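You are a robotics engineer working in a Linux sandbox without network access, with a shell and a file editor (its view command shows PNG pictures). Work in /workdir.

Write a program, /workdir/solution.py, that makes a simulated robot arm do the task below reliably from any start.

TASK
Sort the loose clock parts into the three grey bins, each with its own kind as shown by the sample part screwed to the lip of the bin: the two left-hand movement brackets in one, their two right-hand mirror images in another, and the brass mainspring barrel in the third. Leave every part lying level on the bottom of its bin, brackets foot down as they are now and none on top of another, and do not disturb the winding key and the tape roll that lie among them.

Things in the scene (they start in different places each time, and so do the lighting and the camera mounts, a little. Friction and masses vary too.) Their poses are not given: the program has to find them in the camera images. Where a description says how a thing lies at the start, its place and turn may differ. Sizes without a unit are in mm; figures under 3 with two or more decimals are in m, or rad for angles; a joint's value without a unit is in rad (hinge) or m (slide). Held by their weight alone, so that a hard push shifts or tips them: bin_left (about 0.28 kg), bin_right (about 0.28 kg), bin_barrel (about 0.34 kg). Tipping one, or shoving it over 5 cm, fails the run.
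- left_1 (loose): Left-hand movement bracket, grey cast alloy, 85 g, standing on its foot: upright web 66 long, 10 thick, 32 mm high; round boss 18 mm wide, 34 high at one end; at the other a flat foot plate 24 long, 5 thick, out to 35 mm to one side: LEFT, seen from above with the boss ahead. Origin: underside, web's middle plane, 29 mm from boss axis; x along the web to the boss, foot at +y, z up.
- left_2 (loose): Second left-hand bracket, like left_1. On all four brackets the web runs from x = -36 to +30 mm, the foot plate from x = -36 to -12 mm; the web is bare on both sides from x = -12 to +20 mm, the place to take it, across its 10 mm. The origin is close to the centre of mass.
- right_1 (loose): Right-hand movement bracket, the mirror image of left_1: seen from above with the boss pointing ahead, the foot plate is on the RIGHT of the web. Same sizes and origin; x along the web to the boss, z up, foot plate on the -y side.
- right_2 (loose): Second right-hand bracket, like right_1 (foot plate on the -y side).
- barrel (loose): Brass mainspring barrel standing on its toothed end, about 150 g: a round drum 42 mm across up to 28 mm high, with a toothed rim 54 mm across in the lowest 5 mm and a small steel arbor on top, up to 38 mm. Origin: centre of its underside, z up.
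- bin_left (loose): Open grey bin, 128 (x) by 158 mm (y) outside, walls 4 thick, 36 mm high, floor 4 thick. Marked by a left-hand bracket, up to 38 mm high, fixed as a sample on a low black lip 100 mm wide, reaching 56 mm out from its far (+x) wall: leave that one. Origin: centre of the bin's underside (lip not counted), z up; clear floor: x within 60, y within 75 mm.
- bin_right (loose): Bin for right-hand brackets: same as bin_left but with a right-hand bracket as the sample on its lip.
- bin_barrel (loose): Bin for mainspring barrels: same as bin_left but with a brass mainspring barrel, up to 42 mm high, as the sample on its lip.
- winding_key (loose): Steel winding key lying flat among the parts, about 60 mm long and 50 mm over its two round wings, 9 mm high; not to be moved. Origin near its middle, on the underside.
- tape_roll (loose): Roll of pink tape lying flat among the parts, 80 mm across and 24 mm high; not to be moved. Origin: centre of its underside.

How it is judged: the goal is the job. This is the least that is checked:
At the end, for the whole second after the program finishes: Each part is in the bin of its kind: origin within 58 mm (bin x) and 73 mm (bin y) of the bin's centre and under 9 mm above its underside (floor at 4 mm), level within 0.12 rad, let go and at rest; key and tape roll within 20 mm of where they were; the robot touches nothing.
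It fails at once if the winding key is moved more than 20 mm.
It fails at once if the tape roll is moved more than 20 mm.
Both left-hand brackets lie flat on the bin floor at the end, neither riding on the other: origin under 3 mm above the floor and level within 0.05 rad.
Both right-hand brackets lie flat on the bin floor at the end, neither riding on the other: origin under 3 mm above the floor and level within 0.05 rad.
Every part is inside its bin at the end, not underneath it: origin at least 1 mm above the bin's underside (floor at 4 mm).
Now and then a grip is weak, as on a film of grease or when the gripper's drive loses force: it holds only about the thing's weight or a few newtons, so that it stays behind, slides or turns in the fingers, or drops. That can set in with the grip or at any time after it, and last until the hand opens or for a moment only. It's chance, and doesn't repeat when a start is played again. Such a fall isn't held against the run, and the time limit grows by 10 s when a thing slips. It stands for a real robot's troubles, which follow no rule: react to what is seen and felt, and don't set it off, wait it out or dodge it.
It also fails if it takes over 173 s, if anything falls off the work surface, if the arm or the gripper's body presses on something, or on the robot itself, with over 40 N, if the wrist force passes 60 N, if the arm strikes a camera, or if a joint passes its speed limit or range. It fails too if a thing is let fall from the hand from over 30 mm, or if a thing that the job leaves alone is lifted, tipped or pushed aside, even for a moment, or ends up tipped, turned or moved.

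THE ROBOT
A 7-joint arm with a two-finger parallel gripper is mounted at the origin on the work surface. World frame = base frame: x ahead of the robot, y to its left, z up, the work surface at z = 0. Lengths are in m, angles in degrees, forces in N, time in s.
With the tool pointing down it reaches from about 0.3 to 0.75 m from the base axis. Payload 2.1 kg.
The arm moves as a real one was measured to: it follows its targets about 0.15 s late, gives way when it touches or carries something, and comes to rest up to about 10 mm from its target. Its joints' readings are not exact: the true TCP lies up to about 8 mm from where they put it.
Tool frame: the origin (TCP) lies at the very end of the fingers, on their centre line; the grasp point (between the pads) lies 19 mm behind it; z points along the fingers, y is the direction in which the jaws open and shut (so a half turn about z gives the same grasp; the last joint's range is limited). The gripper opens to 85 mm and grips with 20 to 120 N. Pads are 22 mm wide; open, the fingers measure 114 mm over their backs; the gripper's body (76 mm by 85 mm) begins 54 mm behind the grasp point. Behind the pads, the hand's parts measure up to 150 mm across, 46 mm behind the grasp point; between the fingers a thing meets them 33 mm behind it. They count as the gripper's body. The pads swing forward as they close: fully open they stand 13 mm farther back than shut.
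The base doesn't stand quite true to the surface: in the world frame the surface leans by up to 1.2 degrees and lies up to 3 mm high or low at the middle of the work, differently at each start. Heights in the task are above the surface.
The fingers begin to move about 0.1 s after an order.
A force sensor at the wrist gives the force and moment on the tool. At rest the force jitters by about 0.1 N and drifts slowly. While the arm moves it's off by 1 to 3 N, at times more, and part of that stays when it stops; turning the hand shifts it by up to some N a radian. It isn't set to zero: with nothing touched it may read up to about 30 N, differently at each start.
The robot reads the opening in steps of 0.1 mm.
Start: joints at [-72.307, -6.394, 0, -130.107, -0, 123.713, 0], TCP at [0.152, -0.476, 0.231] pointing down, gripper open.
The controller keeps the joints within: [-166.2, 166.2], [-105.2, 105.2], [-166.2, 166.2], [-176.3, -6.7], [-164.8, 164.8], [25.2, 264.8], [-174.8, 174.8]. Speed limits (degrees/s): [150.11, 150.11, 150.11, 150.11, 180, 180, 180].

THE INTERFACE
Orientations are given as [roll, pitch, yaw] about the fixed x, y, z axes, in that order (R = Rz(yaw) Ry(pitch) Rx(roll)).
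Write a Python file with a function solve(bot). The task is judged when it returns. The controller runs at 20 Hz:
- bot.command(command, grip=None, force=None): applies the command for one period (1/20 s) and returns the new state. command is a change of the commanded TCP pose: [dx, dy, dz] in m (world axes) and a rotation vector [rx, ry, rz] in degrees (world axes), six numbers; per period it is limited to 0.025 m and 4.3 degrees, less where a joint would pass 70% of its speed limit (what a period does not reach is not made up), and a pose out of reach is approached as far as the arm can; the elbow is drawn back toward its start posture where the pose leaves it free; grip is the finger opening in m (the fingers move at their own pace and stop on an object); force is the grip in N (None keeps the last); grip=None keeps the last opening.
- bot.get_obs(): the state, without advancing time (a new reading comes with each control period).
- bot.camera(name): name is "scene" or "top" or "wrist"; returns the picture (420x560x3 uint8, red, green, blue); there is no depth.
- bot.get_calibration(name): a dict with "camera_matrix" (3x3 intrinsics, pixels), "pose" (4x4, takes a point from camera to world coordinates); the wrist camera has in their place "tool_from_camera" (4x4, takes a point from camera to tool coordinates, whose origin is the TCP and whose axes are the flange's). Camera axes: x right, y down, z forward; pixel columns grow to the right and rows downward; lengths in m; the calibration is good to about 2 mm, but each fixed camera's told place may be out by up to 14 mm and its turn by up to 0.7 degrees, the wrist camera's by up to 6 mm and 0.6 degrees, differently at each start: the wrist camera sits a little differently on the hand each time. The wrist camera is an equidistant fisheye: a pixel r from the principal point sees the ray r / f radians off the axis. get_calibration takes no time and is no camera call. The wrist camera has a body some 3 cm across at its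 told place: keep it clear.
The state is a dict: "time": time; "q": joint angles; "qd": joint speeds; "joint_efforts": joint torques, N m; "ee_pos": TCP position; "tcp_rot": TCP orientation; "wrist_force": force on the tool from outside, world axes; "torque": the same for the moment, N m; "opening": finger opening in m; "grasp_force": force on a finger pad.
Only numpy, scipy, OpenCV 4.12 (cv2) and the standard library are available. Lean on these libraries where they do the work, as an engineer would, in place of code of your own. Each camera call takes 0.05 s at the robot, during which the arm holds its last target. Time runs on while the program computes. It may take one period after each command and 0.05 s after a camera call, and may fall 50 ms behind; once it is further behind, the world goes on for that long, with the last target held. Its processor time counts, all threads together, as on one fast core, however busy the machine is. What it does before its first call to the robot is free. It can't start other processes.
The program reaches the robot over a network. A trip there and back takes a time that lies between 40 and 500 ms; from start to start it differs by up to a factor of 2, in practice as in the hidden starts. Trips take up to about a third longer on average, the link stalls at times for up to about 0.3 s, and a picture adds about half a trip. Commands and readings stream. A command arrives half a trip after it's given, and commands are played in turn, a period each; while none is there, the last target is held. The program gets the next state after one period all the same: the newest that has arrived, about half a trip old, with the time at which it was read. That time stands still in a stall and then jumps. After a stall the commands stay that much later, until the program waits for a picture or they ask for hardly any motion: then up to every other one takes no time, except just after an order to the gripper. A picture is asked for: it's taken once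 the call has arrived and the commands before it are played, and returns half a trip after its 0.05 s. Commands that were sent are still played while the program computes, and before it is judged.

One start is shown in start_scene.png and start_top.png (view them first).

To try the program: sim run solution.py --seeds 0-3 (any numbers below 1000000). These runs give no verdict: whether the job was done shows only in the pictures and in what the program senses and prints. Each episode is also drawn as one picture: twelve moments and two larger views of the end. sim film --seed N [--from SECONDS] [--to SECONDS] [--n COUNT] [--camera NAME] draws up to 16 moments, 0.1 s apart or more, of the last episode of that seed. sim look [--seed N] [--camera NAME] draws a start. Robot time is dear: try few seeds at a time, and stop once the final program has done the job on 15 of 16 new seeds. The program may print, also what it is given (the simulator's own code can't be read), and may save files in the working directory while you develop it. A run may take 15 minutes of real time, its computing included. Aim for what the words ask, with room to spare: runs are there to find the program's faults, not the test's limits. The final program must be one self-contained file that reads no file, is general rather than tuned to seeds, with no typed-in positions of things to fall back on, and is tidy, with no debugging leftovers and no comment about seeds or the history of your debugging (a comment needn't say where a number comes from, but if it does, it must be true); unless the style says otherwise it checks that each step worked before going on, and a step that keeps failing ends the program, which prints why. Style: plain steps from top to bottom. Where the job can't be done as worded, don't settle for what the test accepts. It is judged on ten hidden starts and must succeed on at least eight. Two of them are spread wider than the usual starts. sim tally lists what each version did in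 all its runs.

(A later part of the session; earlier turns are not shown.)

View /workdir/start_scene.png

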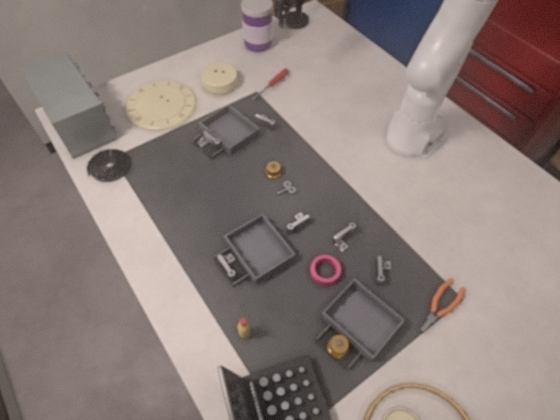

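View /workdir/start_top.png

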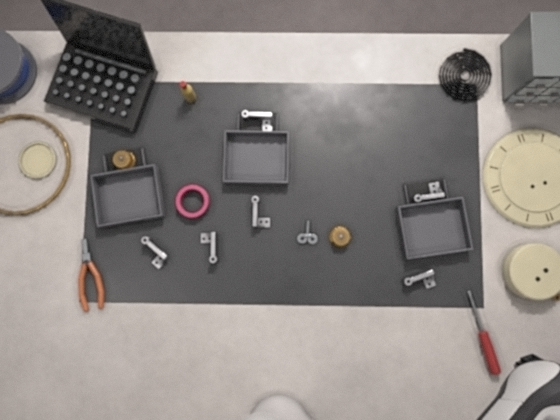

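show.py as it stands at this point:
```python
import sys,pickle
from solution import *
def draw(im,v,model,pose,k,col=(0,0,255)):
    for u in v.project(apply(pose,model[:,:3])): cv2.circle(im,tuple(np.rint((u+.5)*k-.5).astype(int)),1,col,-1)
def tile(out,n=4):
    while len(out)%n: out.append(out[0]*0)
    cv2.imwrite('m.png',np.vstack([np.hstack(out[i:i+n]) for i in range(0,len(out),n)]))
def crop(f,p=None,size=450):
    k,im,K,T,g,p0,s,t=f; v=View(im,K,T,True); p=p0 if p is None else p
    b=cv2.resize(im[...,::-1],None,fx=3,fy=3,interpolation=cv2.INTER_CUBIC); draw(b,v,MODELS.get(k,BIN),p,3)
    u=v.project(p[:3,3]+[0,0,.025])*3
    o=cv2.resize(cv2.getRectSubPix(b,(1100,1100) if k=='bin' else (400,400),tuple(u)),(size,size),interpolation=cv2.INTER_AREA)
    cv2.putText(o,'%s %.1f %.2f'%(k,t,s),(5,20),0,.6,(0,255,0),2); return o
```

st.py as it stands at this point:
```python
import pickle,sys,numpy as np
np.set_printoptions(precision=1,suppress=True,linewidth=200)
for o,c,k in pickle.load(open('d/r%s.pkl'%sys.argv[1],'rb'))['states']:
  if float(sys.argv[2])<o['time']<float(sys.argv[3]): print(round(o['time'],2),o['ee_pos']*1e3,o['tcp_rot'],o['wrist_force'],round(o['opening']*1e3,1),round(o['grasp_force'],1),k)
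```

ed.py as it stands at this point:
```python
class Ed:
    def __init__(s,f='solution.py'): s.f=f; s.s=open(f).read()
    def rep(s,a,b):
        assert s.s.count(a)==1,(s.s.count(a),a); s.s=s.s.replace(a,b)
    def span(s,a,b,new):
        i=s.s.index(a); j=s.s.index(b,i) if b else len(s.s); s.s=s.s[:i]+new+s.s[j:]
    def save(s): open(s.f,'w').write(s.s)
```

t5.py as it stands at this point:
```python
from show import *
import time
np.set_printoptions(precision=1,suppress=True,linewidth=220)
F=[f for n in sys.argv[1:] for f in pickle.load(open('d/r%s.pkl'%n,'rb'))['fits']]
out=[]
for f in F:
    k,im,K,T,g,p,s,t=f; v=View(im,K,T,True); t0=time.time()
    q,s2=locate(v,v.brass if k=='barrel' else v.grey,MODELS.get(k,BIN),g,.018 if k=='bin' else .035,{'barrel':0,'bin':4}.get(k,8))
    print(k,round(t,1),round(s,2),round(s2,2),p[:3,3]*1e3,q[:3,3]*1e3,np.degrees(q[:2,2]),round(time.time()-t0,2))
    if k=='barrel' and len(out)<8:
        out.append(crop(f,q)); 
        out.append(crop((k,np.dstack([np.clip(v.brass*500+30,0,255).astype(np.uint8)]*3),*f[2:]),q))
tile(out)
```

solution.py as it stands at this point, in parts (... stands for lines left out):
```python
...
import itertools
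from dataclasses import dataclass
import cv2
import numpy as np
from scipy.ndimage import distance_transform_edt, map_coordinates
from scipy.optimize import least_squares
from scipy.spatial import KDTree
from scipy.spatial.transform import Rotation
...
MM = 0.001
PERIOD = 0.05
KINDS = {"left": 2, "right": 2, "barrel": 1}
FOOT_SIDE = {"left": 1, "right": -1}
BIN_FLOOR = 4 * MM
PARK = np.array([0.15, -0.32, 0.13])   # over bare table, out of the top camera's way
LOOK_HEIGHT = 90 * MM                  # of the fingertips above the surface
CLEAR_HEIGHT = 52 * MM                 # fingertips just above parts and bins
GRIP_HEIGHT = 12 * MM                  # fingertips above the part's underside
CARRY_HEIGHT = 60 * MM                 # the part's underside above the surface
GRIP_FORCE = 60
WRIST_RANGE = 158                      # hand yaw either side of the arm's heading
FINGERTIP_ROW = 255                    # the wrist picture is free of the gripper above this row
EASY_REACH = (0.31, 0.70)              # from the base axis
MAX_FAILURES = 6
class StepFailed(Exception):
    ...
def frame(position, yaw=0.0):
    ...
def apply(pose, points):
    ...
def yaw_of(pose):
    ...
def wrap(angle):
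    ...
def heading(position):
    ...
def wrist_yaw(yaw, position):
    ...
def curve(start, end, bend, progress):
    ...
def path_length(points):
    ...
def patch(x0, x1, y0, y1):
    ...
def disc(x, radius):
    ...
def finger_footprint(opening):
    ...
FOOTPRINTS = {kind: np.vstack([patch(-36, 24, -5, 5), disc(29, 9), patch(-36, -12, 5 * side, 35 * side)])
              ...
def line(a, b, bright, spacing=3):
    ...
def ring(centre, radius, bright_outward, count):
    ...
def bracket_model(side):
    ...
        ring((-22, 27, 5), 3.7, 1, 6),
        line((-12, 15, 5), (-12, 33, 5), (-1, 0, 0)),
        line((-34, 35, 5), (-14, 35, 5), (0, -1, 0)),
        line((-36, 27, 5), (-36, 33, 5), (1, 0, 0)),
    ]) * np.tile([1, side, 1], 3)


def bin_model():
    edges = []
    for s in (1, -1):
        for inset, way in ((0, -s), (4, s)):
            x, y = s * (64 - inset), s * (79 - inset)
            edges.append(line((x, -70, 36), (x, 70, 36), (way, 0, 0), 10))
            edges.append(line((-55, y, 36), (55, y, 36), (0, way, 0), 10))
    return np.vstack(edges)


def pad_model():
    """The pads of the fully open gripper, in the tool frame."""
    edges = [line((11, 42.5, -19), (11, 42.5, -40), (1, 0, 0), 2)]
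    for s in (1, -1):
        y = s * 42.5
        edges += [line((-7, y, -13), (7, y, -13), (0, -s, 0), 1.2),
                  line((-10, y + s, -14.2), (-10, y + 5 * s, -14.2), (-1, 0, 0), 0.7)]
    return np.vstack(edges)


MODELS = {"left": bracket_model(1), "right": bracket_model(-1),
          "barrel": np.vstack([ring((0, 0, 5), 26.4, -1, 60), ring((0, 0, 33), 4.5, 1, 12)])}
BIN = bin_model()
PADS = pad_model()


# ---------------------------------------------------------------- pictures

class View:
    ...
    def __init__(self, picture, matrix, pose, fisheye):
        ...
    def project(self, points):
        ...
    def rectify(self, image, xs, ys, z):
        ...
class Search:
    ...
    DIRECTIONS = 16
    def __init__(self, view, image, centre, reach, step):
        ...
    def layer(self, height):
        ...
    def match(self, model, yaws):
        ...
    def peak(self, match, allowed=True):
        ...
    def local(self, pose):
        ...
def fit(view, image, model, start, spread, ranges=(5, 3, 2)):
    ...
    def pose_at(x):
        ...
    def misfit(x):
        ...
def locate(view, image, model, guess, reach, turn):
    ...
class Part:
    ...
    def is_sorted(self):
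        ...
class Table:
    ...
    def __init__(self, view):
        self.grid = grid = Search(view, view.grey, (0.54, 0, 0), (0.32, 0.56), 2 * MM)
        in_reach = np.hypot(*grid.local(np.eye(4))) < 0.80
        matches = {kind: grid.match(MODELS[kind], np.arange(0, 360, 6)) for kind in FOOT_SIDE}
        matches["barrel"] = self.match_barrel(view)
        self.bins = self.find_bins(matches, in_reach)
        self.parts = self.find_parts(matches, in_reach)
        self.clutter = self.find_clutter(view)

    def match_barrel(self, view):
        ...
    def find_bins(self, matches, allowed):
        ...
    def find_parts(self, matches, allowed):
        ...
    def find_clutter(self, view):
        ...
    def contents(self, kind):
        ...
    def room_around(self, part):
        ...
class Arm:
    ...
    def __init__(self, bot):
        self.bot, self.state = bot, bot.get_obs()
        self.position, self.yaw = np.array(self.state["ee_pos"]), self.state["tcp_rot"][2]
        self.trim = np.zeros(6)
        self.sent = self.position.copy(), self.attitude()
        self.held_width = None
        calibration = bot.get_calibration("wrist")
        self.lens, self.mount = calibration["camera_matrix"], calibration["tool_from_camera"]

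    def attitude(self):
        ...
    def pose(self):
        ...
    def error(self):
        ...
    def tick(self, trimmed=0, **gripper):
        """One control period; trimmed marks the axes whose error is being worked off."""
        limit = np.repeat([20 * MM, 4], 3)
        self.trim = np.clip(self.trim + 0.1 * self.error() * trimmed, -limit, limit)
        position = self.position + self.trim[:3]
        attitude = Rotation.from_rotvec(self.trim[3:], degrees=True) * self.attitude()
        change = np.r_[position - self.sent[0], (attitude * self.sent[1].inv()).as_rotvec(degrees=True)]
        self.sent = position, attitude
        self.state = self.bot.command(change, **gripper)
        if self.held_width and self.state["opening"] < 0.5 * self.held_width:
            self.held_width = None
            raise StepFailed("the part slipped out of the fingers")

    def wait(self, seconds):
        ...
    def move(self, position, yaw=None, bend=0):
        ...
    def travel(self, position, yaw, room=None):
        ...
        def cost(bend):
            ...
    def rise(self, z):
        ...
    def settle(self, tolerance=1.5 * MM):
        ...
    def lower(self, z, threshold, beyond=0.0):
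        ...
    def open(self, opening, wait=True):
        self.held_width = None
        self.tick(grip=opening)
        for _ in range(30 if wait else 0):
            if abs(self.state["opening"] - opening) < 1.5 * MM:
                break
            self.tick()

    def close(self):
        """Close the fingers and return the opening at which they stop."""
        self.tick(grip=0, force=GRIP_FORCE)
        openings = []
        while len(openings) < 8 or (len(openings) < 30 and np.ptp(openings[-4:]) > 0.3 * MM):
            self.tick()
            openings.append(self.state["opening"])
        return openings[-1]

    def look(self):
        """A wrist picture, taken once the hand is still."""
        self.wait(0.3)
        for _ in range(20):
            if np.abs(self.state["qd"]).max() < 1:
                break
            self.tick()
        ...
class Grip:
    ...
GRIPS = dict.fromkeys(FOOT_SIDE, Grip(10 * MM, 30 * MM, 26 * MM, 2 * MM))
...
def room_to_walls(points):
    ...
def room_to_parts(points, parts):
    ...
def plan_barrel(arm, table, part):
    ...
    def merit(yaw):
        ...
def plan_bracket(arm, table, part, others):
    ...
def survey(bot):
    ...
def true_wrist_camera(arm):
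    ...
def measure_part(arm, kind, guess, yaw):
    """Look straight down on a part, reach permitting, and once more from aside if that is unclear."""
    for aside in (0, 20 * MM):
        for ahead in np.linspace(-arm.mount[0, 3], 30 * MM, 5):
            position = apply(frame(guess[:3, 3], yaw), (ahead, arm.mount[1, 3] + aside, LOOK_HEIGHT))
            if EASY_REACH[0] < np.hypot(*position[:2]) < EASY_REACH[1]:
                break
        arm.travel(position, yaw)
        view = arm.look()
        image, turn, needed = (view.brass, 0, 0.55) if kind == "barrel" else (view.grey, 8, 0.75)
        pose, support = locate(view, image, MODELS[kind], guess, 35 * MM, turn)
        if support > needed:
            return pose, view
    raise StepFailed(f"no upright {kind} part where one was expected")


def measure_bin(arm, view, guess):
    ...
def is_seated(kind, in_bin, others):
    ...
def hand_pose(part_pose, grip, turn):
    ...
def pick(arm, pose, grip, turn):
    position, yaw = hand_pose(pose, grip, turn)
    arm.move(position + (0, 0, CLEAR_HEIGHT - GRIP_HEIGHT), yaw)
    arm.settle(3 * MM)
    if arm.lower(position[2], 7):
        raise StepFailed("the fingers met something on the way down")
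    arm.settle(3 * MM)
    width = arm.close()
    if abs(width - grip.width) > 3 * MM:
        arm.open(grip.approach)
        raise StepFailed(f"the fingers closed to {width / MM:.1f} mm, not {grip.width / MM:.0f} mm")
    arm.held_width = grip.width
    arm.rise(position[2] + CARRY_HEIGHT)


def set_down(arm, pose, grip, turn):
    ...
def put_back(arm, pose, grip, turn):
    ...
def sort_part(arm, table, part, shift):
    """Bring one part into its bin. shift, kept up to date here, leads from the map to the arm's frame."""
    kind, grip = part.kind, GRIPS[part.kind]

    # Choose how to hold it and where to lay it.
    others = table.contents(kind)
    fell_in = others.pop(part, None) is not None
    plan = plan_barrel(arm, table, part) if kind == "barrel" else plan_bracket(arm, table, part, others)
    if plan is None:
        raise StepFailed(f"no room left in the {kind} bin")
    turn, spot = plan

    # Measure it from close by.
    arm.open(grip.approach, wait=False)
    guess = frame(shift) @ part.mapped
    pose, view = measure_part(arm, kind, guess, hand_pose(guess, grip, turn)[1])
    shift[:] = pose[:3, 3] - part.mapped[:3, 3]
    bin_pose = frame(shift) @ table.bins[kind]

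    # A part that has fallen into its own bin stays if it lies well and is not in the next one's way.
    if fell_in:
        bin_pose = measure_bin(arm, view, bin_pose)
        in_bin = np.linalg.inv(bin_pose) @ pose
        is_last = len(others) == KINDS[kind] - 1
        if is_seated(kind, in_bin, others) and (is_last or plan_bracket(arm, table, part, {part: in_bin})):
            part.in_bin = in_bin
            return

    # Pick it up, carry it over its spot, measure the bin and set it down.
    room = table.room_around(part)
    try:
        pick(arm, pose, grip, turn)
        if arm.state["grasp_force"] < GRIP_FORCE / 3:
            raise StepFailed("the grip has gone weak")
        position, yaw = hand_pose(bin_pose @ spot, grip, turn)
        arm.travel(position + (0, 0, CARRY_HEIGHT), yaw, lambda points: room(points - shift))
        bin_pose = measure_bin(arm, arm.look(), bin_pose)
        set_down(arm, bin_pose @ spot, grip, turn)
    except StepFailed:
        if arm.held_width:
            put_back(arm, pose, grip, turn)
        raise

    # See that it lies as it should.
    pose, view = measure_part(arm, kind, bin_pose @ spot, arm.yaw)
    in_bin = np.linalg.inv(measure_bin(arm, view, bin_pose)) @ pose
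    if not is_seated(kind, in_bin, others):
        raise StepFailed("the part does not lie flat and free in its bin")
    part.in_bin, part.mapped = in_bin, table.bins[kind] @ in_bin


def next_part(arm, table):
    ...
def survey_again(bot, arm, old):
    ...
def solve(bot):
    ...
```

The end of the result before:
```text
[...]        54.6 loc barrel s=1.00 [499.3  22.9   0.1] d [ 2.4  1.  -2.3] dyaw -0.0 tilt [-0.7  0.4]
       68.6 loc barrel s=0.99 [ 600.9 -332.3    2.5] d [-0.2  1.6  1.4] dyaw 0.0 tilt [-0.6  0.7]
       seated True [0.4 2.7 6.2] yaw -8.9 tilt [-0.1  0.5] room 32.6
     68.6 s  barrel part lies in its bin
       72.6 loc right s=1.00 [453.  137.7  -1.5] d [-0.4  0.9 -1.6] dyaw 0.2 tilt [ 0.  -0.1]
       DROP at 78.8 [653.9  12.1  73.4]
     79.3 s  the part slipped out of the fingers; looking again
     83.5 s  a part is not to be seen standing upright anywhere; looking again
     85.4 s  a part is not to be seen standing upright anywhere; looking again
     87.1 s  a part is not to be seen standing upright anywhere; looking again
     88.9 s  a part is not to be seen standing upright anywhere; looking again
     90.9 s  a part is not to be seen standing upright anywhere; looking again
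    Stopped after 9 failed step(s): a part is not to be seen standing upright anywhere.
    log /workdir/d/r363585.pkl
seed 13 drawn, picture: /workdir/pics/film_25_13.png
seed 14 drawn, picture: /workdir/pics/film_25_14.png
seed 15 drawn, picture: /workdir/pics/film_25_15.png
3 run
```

```bash
cd /workdir; python3 -c "
from show import *
o=[]
for n in ('404160','375084','363585'):
    L=pickle.load(open('d/r%s.pkl'%n,'rb'))
    T=L['tops']; 
    for im,c in (T[1],T[min(4,len(T)-1)]): o.append(cv2.resize(im[70:320,70:490,::-1],None,fx=2.2,fy=2.2,interpolation=cv2.INTER_CUBIC))
tile(o,2)
"; python3 st.py 368548 79.8 89 | awk 'NR<14||NR%12==0' | cut -c1-100;  python3 st.py 396095 62.2 63 | cut -c1-100; python3 st.py 366435 61.3 62 | cut -c1-100; python3 st.py 366123 44.6 45.5 | cut -c1-100; python3 -c "
import cv2;a=cv2.imread('pics/film_25_14.png');cv2.imwrite('m2.png',a[675:])"
```

View /workdir/m.png

```text
79.83 [400.  377.7  12.5] [-179.9    0.    95.5] [-6.5  0.3 -2.5] 12.9 0.0 {}
79.88 [400.4 378.1  12.9] [-180.    -0.    95.5] [-6.   0.6 -2.4] 8.9 60.9 {}
79.92 [400.7 378.3  12.9] [-180.    -0.    95.5] [-6.3  0.5 -3.4] 8.9 60.9 {}
79.97 [400.6 378.2  12.7] [-180.    -0.    95.5] [-6.4  0.4 -2.8] 8.9 61.3 {}
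80.03 [400.6 378.2  12.7] [-180.    -0.    95.5] [-6.7  0.4 -1.9] 8.9 61.4 {}
80.08 [400.6 378.2  12.7] [-180.    -0.    95.6] [-6.6  0.3 -1.9] 8.9 61.4 {}
80.12 [400.6 378.2  12.6] [-180.    -0.    95.6] [-6.9  0.2 -2.5] 9.6 26.0 {}
80.17 [400.6 378.2  12.6] [-180.    -0.    95.6] [-6.7  0.3 -1.4] 9.7 17.9 {}
80.22 [400.5 378.2  12.6] [-180.    -0.    95.6] [-6.5  0.4 -2.5] 9.7 16.9 {}
80.28 [400.6 378.2  12.6] [-180.    -0.    95.6] [-6.7  0.3 -2.2] 9.7 16.9 {}
80.33 [400.7 378.3  12.7] [-180.    -0.    95.6] [-6.6  0.3 -3.7] 9.7 16.7 {}
80.38 [400.9 378.6  12.9] [180.   -0.1  95.6] [-7.   0.  -3.9] 9.7 16.7 {}
80.42 [401.8 379.4  13.6] [179.9  -0.1  95.6] [-7.1 -0.1 -4.2] 9.7 16.7 {}
80.97 [407.8 385.8  70.9] [179.   -1.2  95.6] [-7.   0.9 -2.4] 9.7 16.7 {}
81.58 [428.2 309.7  64.3] [-179.6    0.5   86.2] [-7.   0.7 -4.1] 9.7 16.7 {}
82.17 [474.6 128.1  68.3] [-179.8    1.5   61.4] [-7.3 -0.2 -3.8] 9.7 16.7 {}
82.78 [525.7 -82.8  81.1] [178.6  -1.   29.9] [-6.3 -1.5 -4.5] 9.7 16.7 {}
83.38 [ 571.3 -253.2   81.1] [178.3  -1.    3.8] [-6.1 -1.5 -4.3] 9.7 16.7 {}
83.97 [ 595.1 -318.2   77.5] [179.   -0.8  -7.7] [-7.5 -1.2 -3.8] 9.7 16.7 {}
84.58 [ 598.8 -315.9   75.1] [179.9  -0.8  -8.4] [-7.3 -1.1 -3.6] 9.7 16.7 {}
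85.38 [ 599.8 -316.6   73.5] [180.   -0.7  -8.4] [-7.5 -0.9 -3.7] 9.7 16.7 {}
85.98 [ 605.4 -322.2   77.3] [179.9  -0.9  -7.6] [-7.3 -0.8 -4. ] 9.7 16.7 {}
86.58 [ 603.3 -322.6   56.5] [-179.7    0.5   -7.2] [-7.6 -1.1 -3.9] 9.7 16.7 {}
87.18 [ 603.4 -323.3   34.3] [-179.6    1.2   -7.6] [-7.7 -1.  -3.9] 9.7 16.7 {}
87.78 [ 608.2 -325.6   23.5] [180.    0.1  -7.7] [-7.2 -1.  -3.6] 9.7 16.7 {}
88.38 [ 608.  -325.4   16.7] [179.9  -0.2  -7.6] [-7.2 -1.2 -0.6] 9.7 17.9 {}
88.98 [ 606.5 -324.5   14. ] [179.9  -0.1  -7.6] [-7.6 -1.6 -2.6] 24.3 0.0 {}
62.25 [398.9 269.4  71.8] [-179.4   -0.3  -82.9] [0.2 1.2 5.1] 8.8 60.4 {}
62.3 [398.8 269.1  71.6] [-179.4   -0.3  -82.6] [-0.4  1.2  4.9] 9.2 46.4 {}
62.35 [399.  268.7  71.6] [-179.4   -0.3  -81.9] [-0.8  1.3  5.2] 9.6 18.4 {}
62.4 [399.8 268.   71.8] [-179.4   -0.3  -81. ] [-1.   0.5  4.8] 9.7 16.4 {}
62.45 [401.5 267.1  72.4] [-179.3   -0.3  -79.7] [-0.7  0.4  5.1] 9.7 16.1 {}
62.5 [404.3 266.5  73.5] [-179.1   -0.3  -78.1] [-0.7 -0.1  5. ] 9.7 16.0 {}
62.55 [408.2 265.8  74.9] [-179.    -0.3  -76.3] [-0.6 -0.4  4.6] 9.7 16.0 {}
62.6 [413.  265.2  76.3] [-178.8   -0.3  -74.2] [-0.2  0.2  5.1] 9.7 16.0 {}
62.65 [418.6 264.8  77.5] [-178.7   -0.3  -71.7] [0.5 1.2 4.8] 9.7 16.0 {}
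62.7 [424.7 264.5  78.4] [-178.7   -0.3  -69.1] [-0.2  0.4  5.3] 9.7 16.0 {}
62.74 [430.2 264.3  78.9] [-178.6   -0.4  -66.7] [-0.4 -0.3  4.8] 9.7 16.0 {}
62.8 [438.3 264.4  79.3] [-178.6   -0.5  -63.1] [ 0.  -0.6  4.7] 9.7 16.0 {}
62.85 [445.6 264.8  79.4] [-178.6   -0.6  -59.8] [-0.1 -0.1  4.4] 9.7 16.0 {}
62.9 [453.1 265.5  79.4] [-178.6   -0.7  -56.3] [-0.1 -0.8  5. ] 9.7 16.0 {}
62.95 [460.5 266.7  79.3] [-178.6   -0.7  -52.7] [ 0.2 -0.1  4.9] 9.7 16.0 {}
61.33 [ 465.7 -427.     5.6] [179.8   0.1  56.6] [  1.7 -10.3  -1.9] 8.8 61.2 {}
61.38 [ 465.7 -427.     5.5] [179.8   0.1  56.6] [  1.7 -10.4  -1.7] 8.8 61.3 {}
61.42 [ 465.7 -426.9    5.4] [179.8   0.1  56.6] [  1.4 -10.3  -1.2] 8.8 61.4 {}
61.48 [ 465.7 -427.     5.4] [179.8   0.1  56.5] [  1.4 -10.1  -2.1] 9.3 32.4 {}
61.52 [ 465.6 -427.     5.3] [179.9   0.1  56.5] [  1.3 -10.4  -1.5] 9.6 25.2 {}
61.58 [ 465.6 -426.9    5.3] [179.8   0.1  56.5] [  1.6 -10.3  -1. ] 9.6 24.1 {}
61.62 [ 465.6 -426.9    5.3] [179.9   0.1  56.5] [  1.4 -10.3  -1.2] 9.6 24.0 {}
61.67 [ 465.7 -427.     5.4] [179.8   0.1  56.5] [  1.3 -10.2  -1.6] 9.6 24.0 {}
61.73 [ 465.7 -427.1    5.5] [179.8   0.1  56.5] [  1.2 -10.1  -2.4] 9.6 23.9 {}
61.77 [ 466.2 -427.6    6. ] [179.8   0.1  56.5] [  1.  -10.3  -2.8] 9.6 23.9 {}
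61.83 [ 467.1 -428.4    7.3] [179.6   0.2  56.5] [  1.1 -10.1  -2.8] 9.6 23.9 {}
61.88 [ 468.1 -429.6   10.2] [179.4   0.2  56.5] [  1.9 -10.2  -3.5] 9.6 23.9 {}
61.92 [ 469.  -430.5   14.6] [179.2   0.3  56.5] [  1.3 -10.5  -3.3] 9.6 23.9 {}
61.98 [ 469.6 -431.3   20.5] [179.1   0.3  56.5] [  1.9 -10.1  -3. ] 9.6 23.9 {}
44.63 [ 600.3 -269.5   74.7] [179.3  -0.4 -10.9] [ -0.4  -2.1 -11.3] 8.9 60.2 {}
44.67 [ 600.3 -269.5   74.8] [179.4  -0.3 -10.8] [ -0.4  -2.1 -11.3] 8.9 60.2 {}
44.73 [ 600.3 -269.5   74.9] [179.5  -0.2 -10.8] [ -0.4  -2.  -11.2] 8.9 60.2 {}
44.77 [ 600.4 -269.6   74.9] [179.5  -0.2 -10.7] [ -0.2  -2.2 -11.1] 8.9 60.2 {}
44.83 [ 600.5 -269.5   74.8] [179.6  -0.1 -10.6] [ -0.5  -2.1 -11.2] 9.4 27.9 {}
44.88 [ 600.5 -269.5   74.8] [179.7  -0.  -10.6] [ -0.5  -2.  -11. ] 9.8 8.9 {}
44.92 [ 600.6 -269.6   74.4] [179.7   0.  -10.5] [ -0.5  -2.3 -10.8] 9.8 5.4 {}
44.98 [ 600.7 -269.6   73.6] [179.8   0.1 -10.4] [ -0.4  -2.6 -11.4] 8.4 65.1 {}
45.02 [ 600.6 -269.5   72.5] [179.8   0.2 -10.4] [ -0.3  -2.4 -11.1] 8.4 65.1 {}
45.08 [ 600.3 -269.3   70.6] [179.9   0.3 -10.4] [ -0.4  -2.  -10.9] 8.4 65.1 {}
45.13 [ 599.7 -269.    67.8] [180.    0.5 -10.3] [ -0.3  -2.  -10.6] 8.4 65.2 {}
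45.17 [ 599.3 -268.8   65.5] [-179.9    0.7  -10.3] [ -0.4  -2.2 -11. ] 8.4 65.2 {}
45.23 [ 598.8 -268.5   62.7] [-179.9    0.9  -10.3] [ -1.2  -2.3 -10.9] 8.4 65.2 {}
45.28 [ 598.4 -268.2   59.5] [-179.8    1.1  -10.2] [ -0.7  -1.9 -11.1] 8.4 65.2 {}
45.33 [ 598.  -267.9   56.8] [-179.7    1.3  -10.2] [ -0.9  -2.  -11.3] 8.4 65.3 {}
45.38 [ 597.7 -267.7   54.7] [-179.7    1.4  -10.2] [ -0.3  -2.2 -11.4] 8.4 65.3 {}
45.42 [ 597.3 -267.5   52.3] [-179.6    1.6  -10.2] [ -0.3  -2.1 -11.1] 8.4 65.3 {}
45.48 [ 596.9 -267.2   49.7] [-179.6    1.7  -10.2] [ -0.6  -2.  -11.6] 8.4 65.3 {}
```

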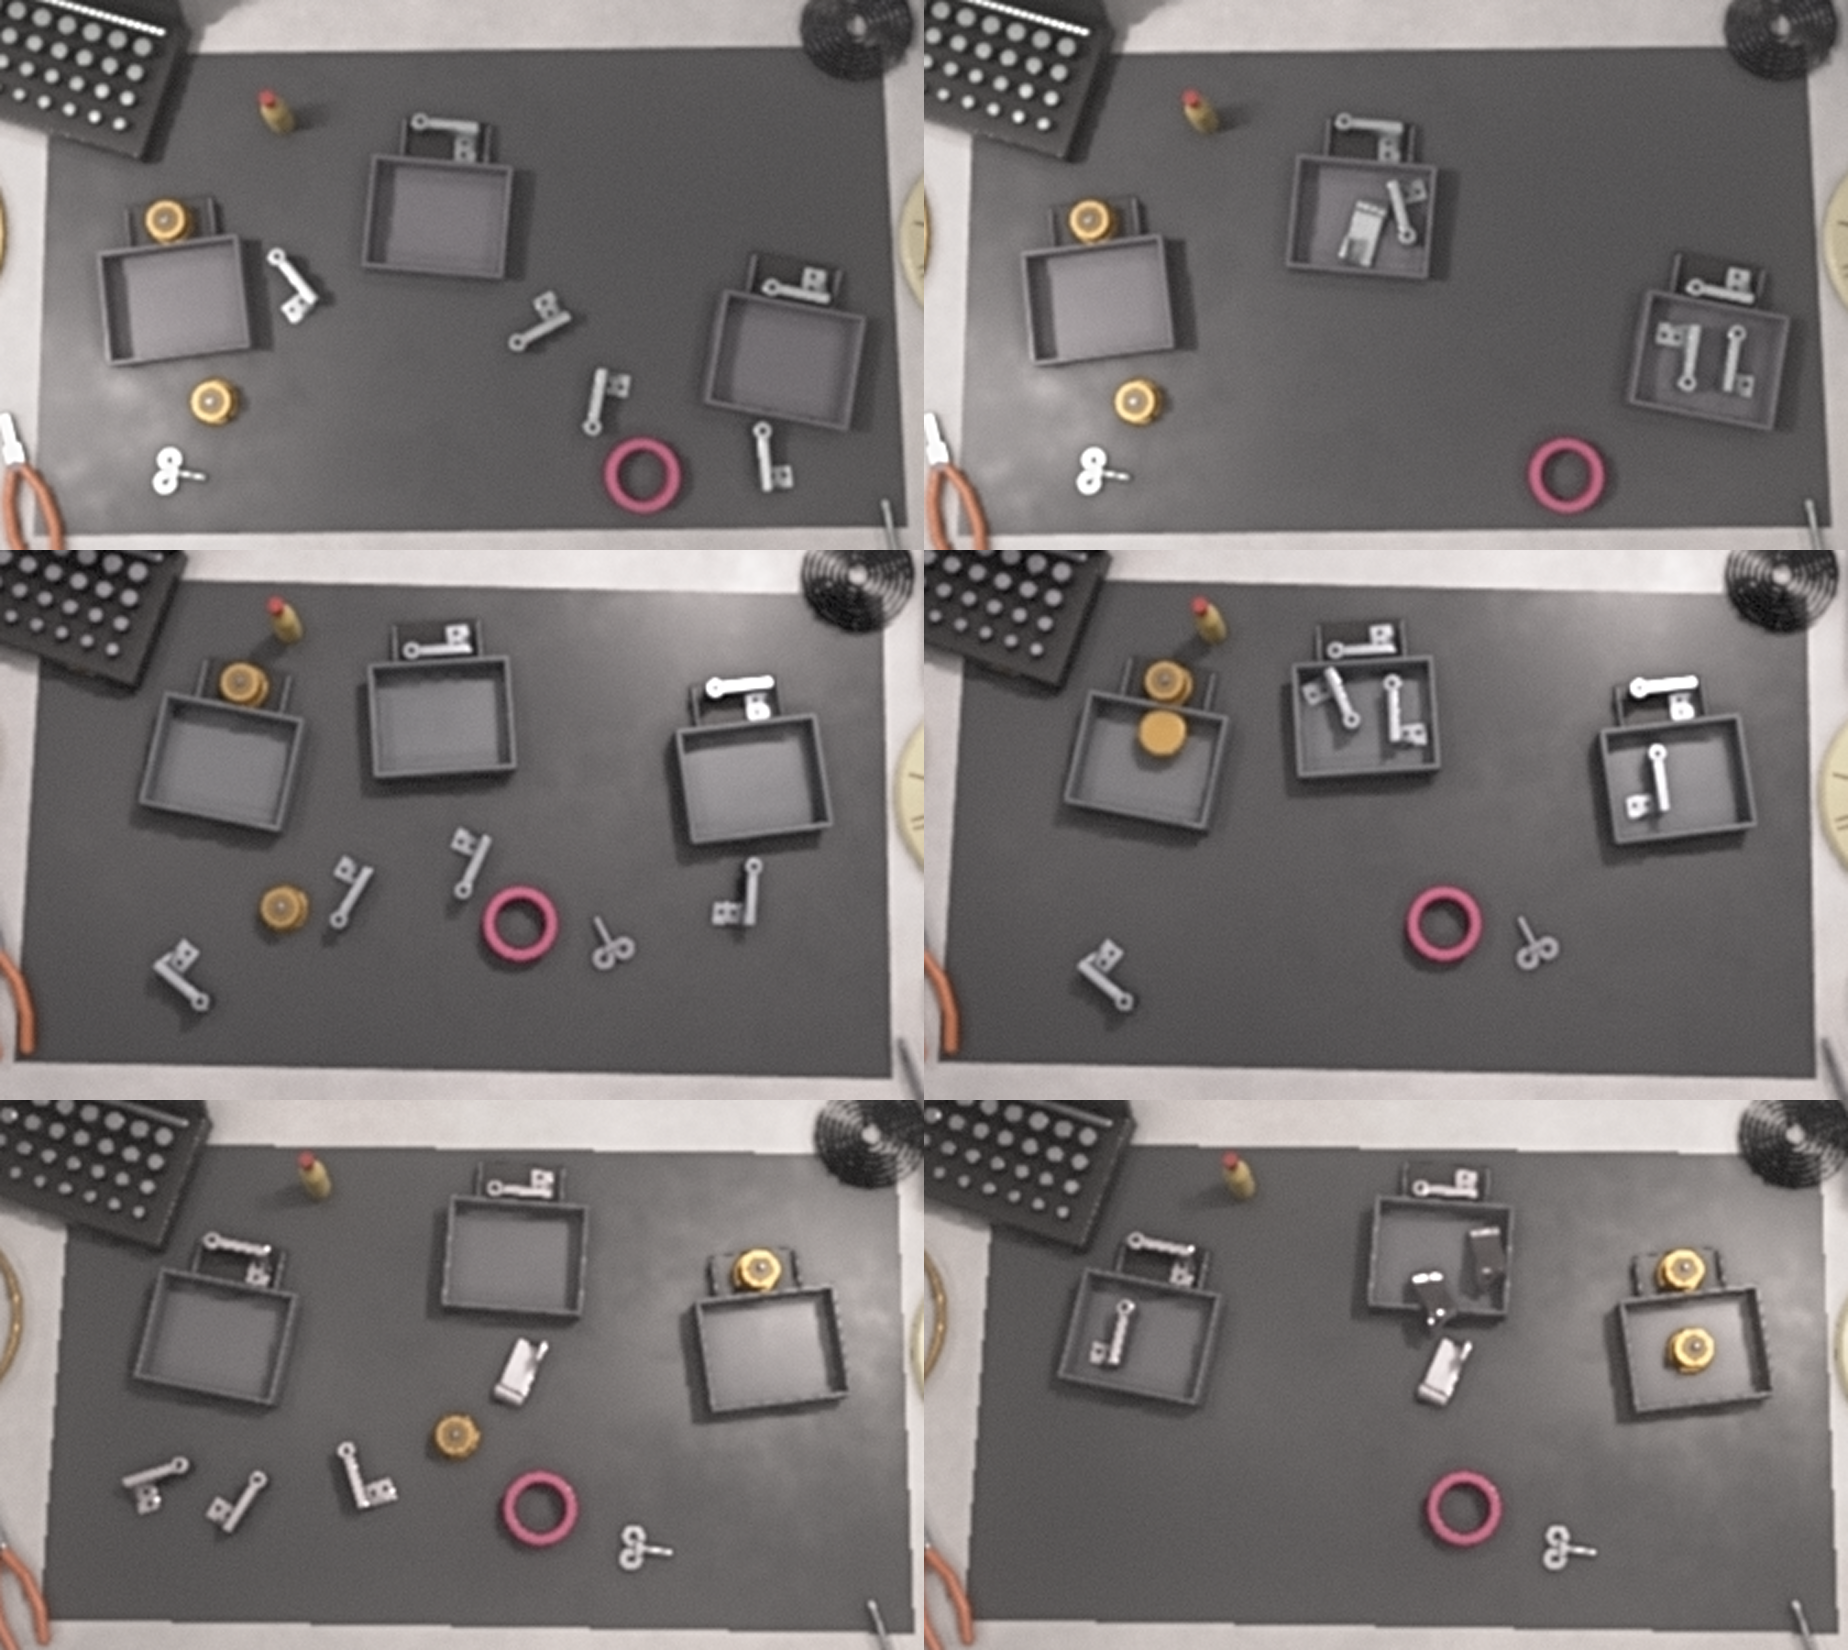

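```bash
cd /workdir; grep -A3 "90.2 loc barrel" out.txt; python3 - <<'E'
from ed import Ed
e=Ed()
e.span("    def close(","    def look(",'''    def close(self):
        """Close the fingers and return the opening at which they stop."""
        self.tick(grip=0, force=GRIP_FORCE)
        for _ in range(50):
            if self.state["grasp_force"] > 1 or self.state["opening"] < 2 * MM:
                break
            self.tick()
        self.wait(0.25)
        return self.state["opening"]

''')
e.rep('''        self.trim = np.clip(self.trim + 0.1 * self.error() * trimmed, -limit, limit)
''','''        if self.state["time"] > self.last_reading:   # the same reading repeats while the link stalls
            self.trim = np.clip(self.trim + 0.1 * self.error() * trimmed, -limit, limit)
        self.last_reading = self.state["time"]
''')
e.rep('''        self.held_width = None
        calibration''','''        self.last_reading = self.state["time"]
        self.held_width = None
        calibration''')
e.span("    def open(","    def close(",'''    def open(self, opening):
        self.held_width = None
        self.tick(grip=opening)
        for _ in range(50):
            if abs(self.state["opening"] - opening) < 3 * MM:
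                return
            self.tick()
        raise StepFailed("the fingers do not open")

''')
e.rep("arm.open(grip.approach, wait=False)","arm.open(grip.approach)")
e.rep('''        image, turn, needed = (view.brass, 0, 0.55) if kind == "barrel" else (view.grey, 8, 0.75)
        pose, support = locate(view, image, MODELS[kind], guess, 35 * MM, turn)
        if support > needed:
''','''        image, turn = (view.brass, 0) if kind == "barrel" else (view.grey, 8)
        pose, support = locate(view, image, MODELS[kind], guess, 35 * MM, turn)
        if support > 0.75:
''')
e.rep('''np.vstack([ring((0, 0, 5), 26.4, -1, 60), ring((0, 0, 33), 4.5, 1, 12)])}''','''barrel_model()}''')
e.rep('''MODELS = {"left": bracket_model(1), "right": bracket_model(-1),
          "barrel"''','''MODELS = {"left": bracket_model(1), "right": bracket_model(-1), "barrel"''')
e.rep('''def bin_model():
''','''def barrel_model():
    """Where the brass colour ends: at the teeth, and at the arbor, which shows that it is right way up."""
    return np.vstack([ring((0, 0, 5), 26.4, -1, 48), ring((0, 0, 33), 4.5, 1, 28)])


def bin_model():
    """Both edges of the rim."""
''')
e.rep("(0.54, 0, 0), (0.32, 0.56)","(0.56, 0, 0), (0.34, 0.56)")
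e.save()
E
python3 t5.py $(ls d | grep '^r' | tr -d 'r.pkl') > t5.txt; grep barrel t5.txt | cut -c1-80; awk '$1!="barrel"&&$4<0.8' t5.txt
```

```text
       90.2 loc barrel s=0.61 [657.2 249.9  30.6] d [-7.1 -7.2 28.9] dyaw -0.0 tilt [-0.2  0.1]
       90.3 loc bin s=0.70 [639.8 267.6  26.4] d [16.6  5.6 -4.2] dyaw -2.0 tilt [-0.2 -0.2]
       seated True [ 20.4 -14.    4.3] yaw 11.0 tilt [-0.   0.3] room 12.6
     90.2 s  barrel part lies in its bin
barrel 6.5 0.97 1.0 [ 500.5 -299.9   -2.8] [ 500.2 -299.8    2.1] [-1.1 -0.2] 0.
barrel 22.7 0.97 0.99 [575.7 394.5  10.4] [575.6 394.5  14.8] [-1.8 -0.9] 0.05
barrel 22.8 0.96 0.99 [492.   73.9  -5. ] [492.   73.8   0. ] [-1.3  0.6] 0.06
barrel 37.5 0.99 0.99 [ 558.8 -331.7    3.9] [ 558.  -331.5    9. ] [-1.6  0.6] 
barrel 73.8 1.0 1.0 [402.8 183.6  -3.6] [402.8 183.5   1.4] [-1.6  1. ] 0.06
barrel 87.5 0.97 0.99 [579.5 314.1   2. ] [579.1 314.1   7.2] [-1.5  0.5] 0.06
barrel 39.0 0.82 1.0 [ 421.5 -226.3  -10.5] [ 421.4 -226.4   -3.7] [-1.3  0.6] 0
barrel 53.5 0.86 1.0 [558.  262.   -0.8] [557.8 261.9   3.7] [-1.5 -0. ] 0.06
barrel 54.6 1.0 1.0 [499.3  22.9   0.1] [499.3  22.9  -0.1] [-0.6  0.4] 0.05
barrel 68.6 0.99 0.99 [ 600.9 -332.3    2.5] [ 600.9 -332.3    2.3] [-0.7  0.7] 
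barrel 20.6 0.64 1.0 [ 457.5 -182.1   -3.8] [ 457.4 -181.9    2.2] [-0.8 -0.3] 0
barrel 34.6 0.83 0.97 [643.2  -9.5   1.9] [642.9  -9.3   6.1] [-0.8 -0.5] 0.05
barrel 37.1 0.97 0.96 [331.6 371.9   2.9] [331.6 371.8   7.5] [-0.9 -1.7] 0.06
barrel 53.4 1.0 1.0 [ 618.  -341.9   -0.9] [ 617.6 -341.3    3.7] [-0.7  0.8] 0.
barrel 40.0 0.72 0.99 [ 429.1 -148.1    0. ] [ 429.  -148.3    6.8] [0.3 0.8] 0.
barrel 55.7 0.9 1.0 [605.9  72.    1.5] [605.8  72.1   6.7] [-0.2  0.7] 0.05
barrel 55.3 0.76 0.91 [417.3 162.5  -4.8] [417.1 162.7   1. ] [0.5 0.2] 0.05
barrel 68.0 0.79 1.0 [589.1 318.6  -2.7] [589.1 318.4   1.6] [-0.1  0.2] 0.05
barrel 74.8 1.0 1.0 [464.3 195.1   1.7] [464.3 195.1   1.5] [-1.7  1.3] 0.06
barrel 90.2 0.61 0.16 [657.2 249.9  30.6] [659.4 252.9  17.9] [ 0. -0.] 0.06
barrel 49.8 0.6 0.91 [429.3  99.3   0.1] [428.   99.9  10.7] [-1.5  0.9] 0.06
barrel 51.8 0.63 1.0 [428.8 100.4  -0.6] [428.3 100.8   8.7] [-0.8  0.6] 0.06
barrel 64.8 0.57 0.86 [562.  194.7   7.3] [561.7 195.2  14.6] [-1.5  0.7] 0.06
barrel 66.0 0.62 1.0 [560.6 194.8   8.5] [561.6 195.4  13.4] [-1.3  0.5] 0.05
barrel 51.1 0.97 0.97 [393.7 192.   -3.4] [393.5 191.9   1.6] [0.5 0.2] 0.06
barrel 64.7 0.96 0.96 [635.8 269.7  -5.6] [635.9 269.7  -0.7] [ 0. -0.] 0.06
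barrel 22.4 0.99 0.97 [ 510.8 -132.5   -2. ] [ 510.8 -132.5    3.1] [0.  0.8] 0.
barrel 35.4 0.99 0.96 [ 577.6 -287.6    1.9] [ 577.1 -287.5    7. ] [-0.3  0.3] 
barrel 108.8 0.97 1.0 [433.2 287.9   6.4] [433.2 287.9   6.4] [ 0.4 -0.3] 0.05
barrel 123.1 0.93 0.95 [546.8 329.6   8. ] [546.9 329.6   7.7] [ 0.5 -0.4] 0.06
barrel 40.5 1.0 1.0 [378.7 240.5   2.4] [378.7 240.4   7.4] [-0.2  0.1] 0.05
barrel 58.6 0.99 1.0 [ 590.  -181.9   -1. ] [ 590.1 -181.9    4.3] [0.2 0.9] 0.0
barrel 79.4 0.99 1.0 [406.7 388.    5.1] [406.6 388.    9.9] [ 0.4 -0.4] 0.07
barrel 93.9 0.99 0.97 [556.5 325.2   3.9] [556.6 325.2   8.7] [ 0.1 -0.1] 0.05
bin 82.2 0.7 0.7 [625.7 -40.3   1.8] [625.7 -40.3   1.8] [-0.6  0.2] 0.05
bin 32.2 0.74 0.74 [ 606.7 -347.3    7.5] [ 606.7 -347.3    7.5] [-0.1  0. ] 0.04
bin 47.4 0.67 0.67 [700.1  35.9   0.9] [700.1  35.9   0.9] [ 0.3 -0.1] 0.04
bin 78.7 0.7 0.7 [698.7  36.8   2.3] [698.7  36.8   2.3] [0. 0.] 0.04
bin 90.3 0.7 0.7 [639.8 267.6  26.4] [639.8 267.6  26.4] [-0.2 -0.2] 0.04
bin 70.3 0.76 0.76 [672.7 101.    4.4] [672.7 101.    4.4] [0.1 0.1] 0.04
bin 15.6 0.79 0.79 [627.1  52.    4.4] [627.1  52.    4.4] [ 0.1 -0.1] 0.05
bin 49.2 0.71 0.71 [626.3  52.1   3.7] [626.3  52.1   3.7] [-0.   0.1] 0.04
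```

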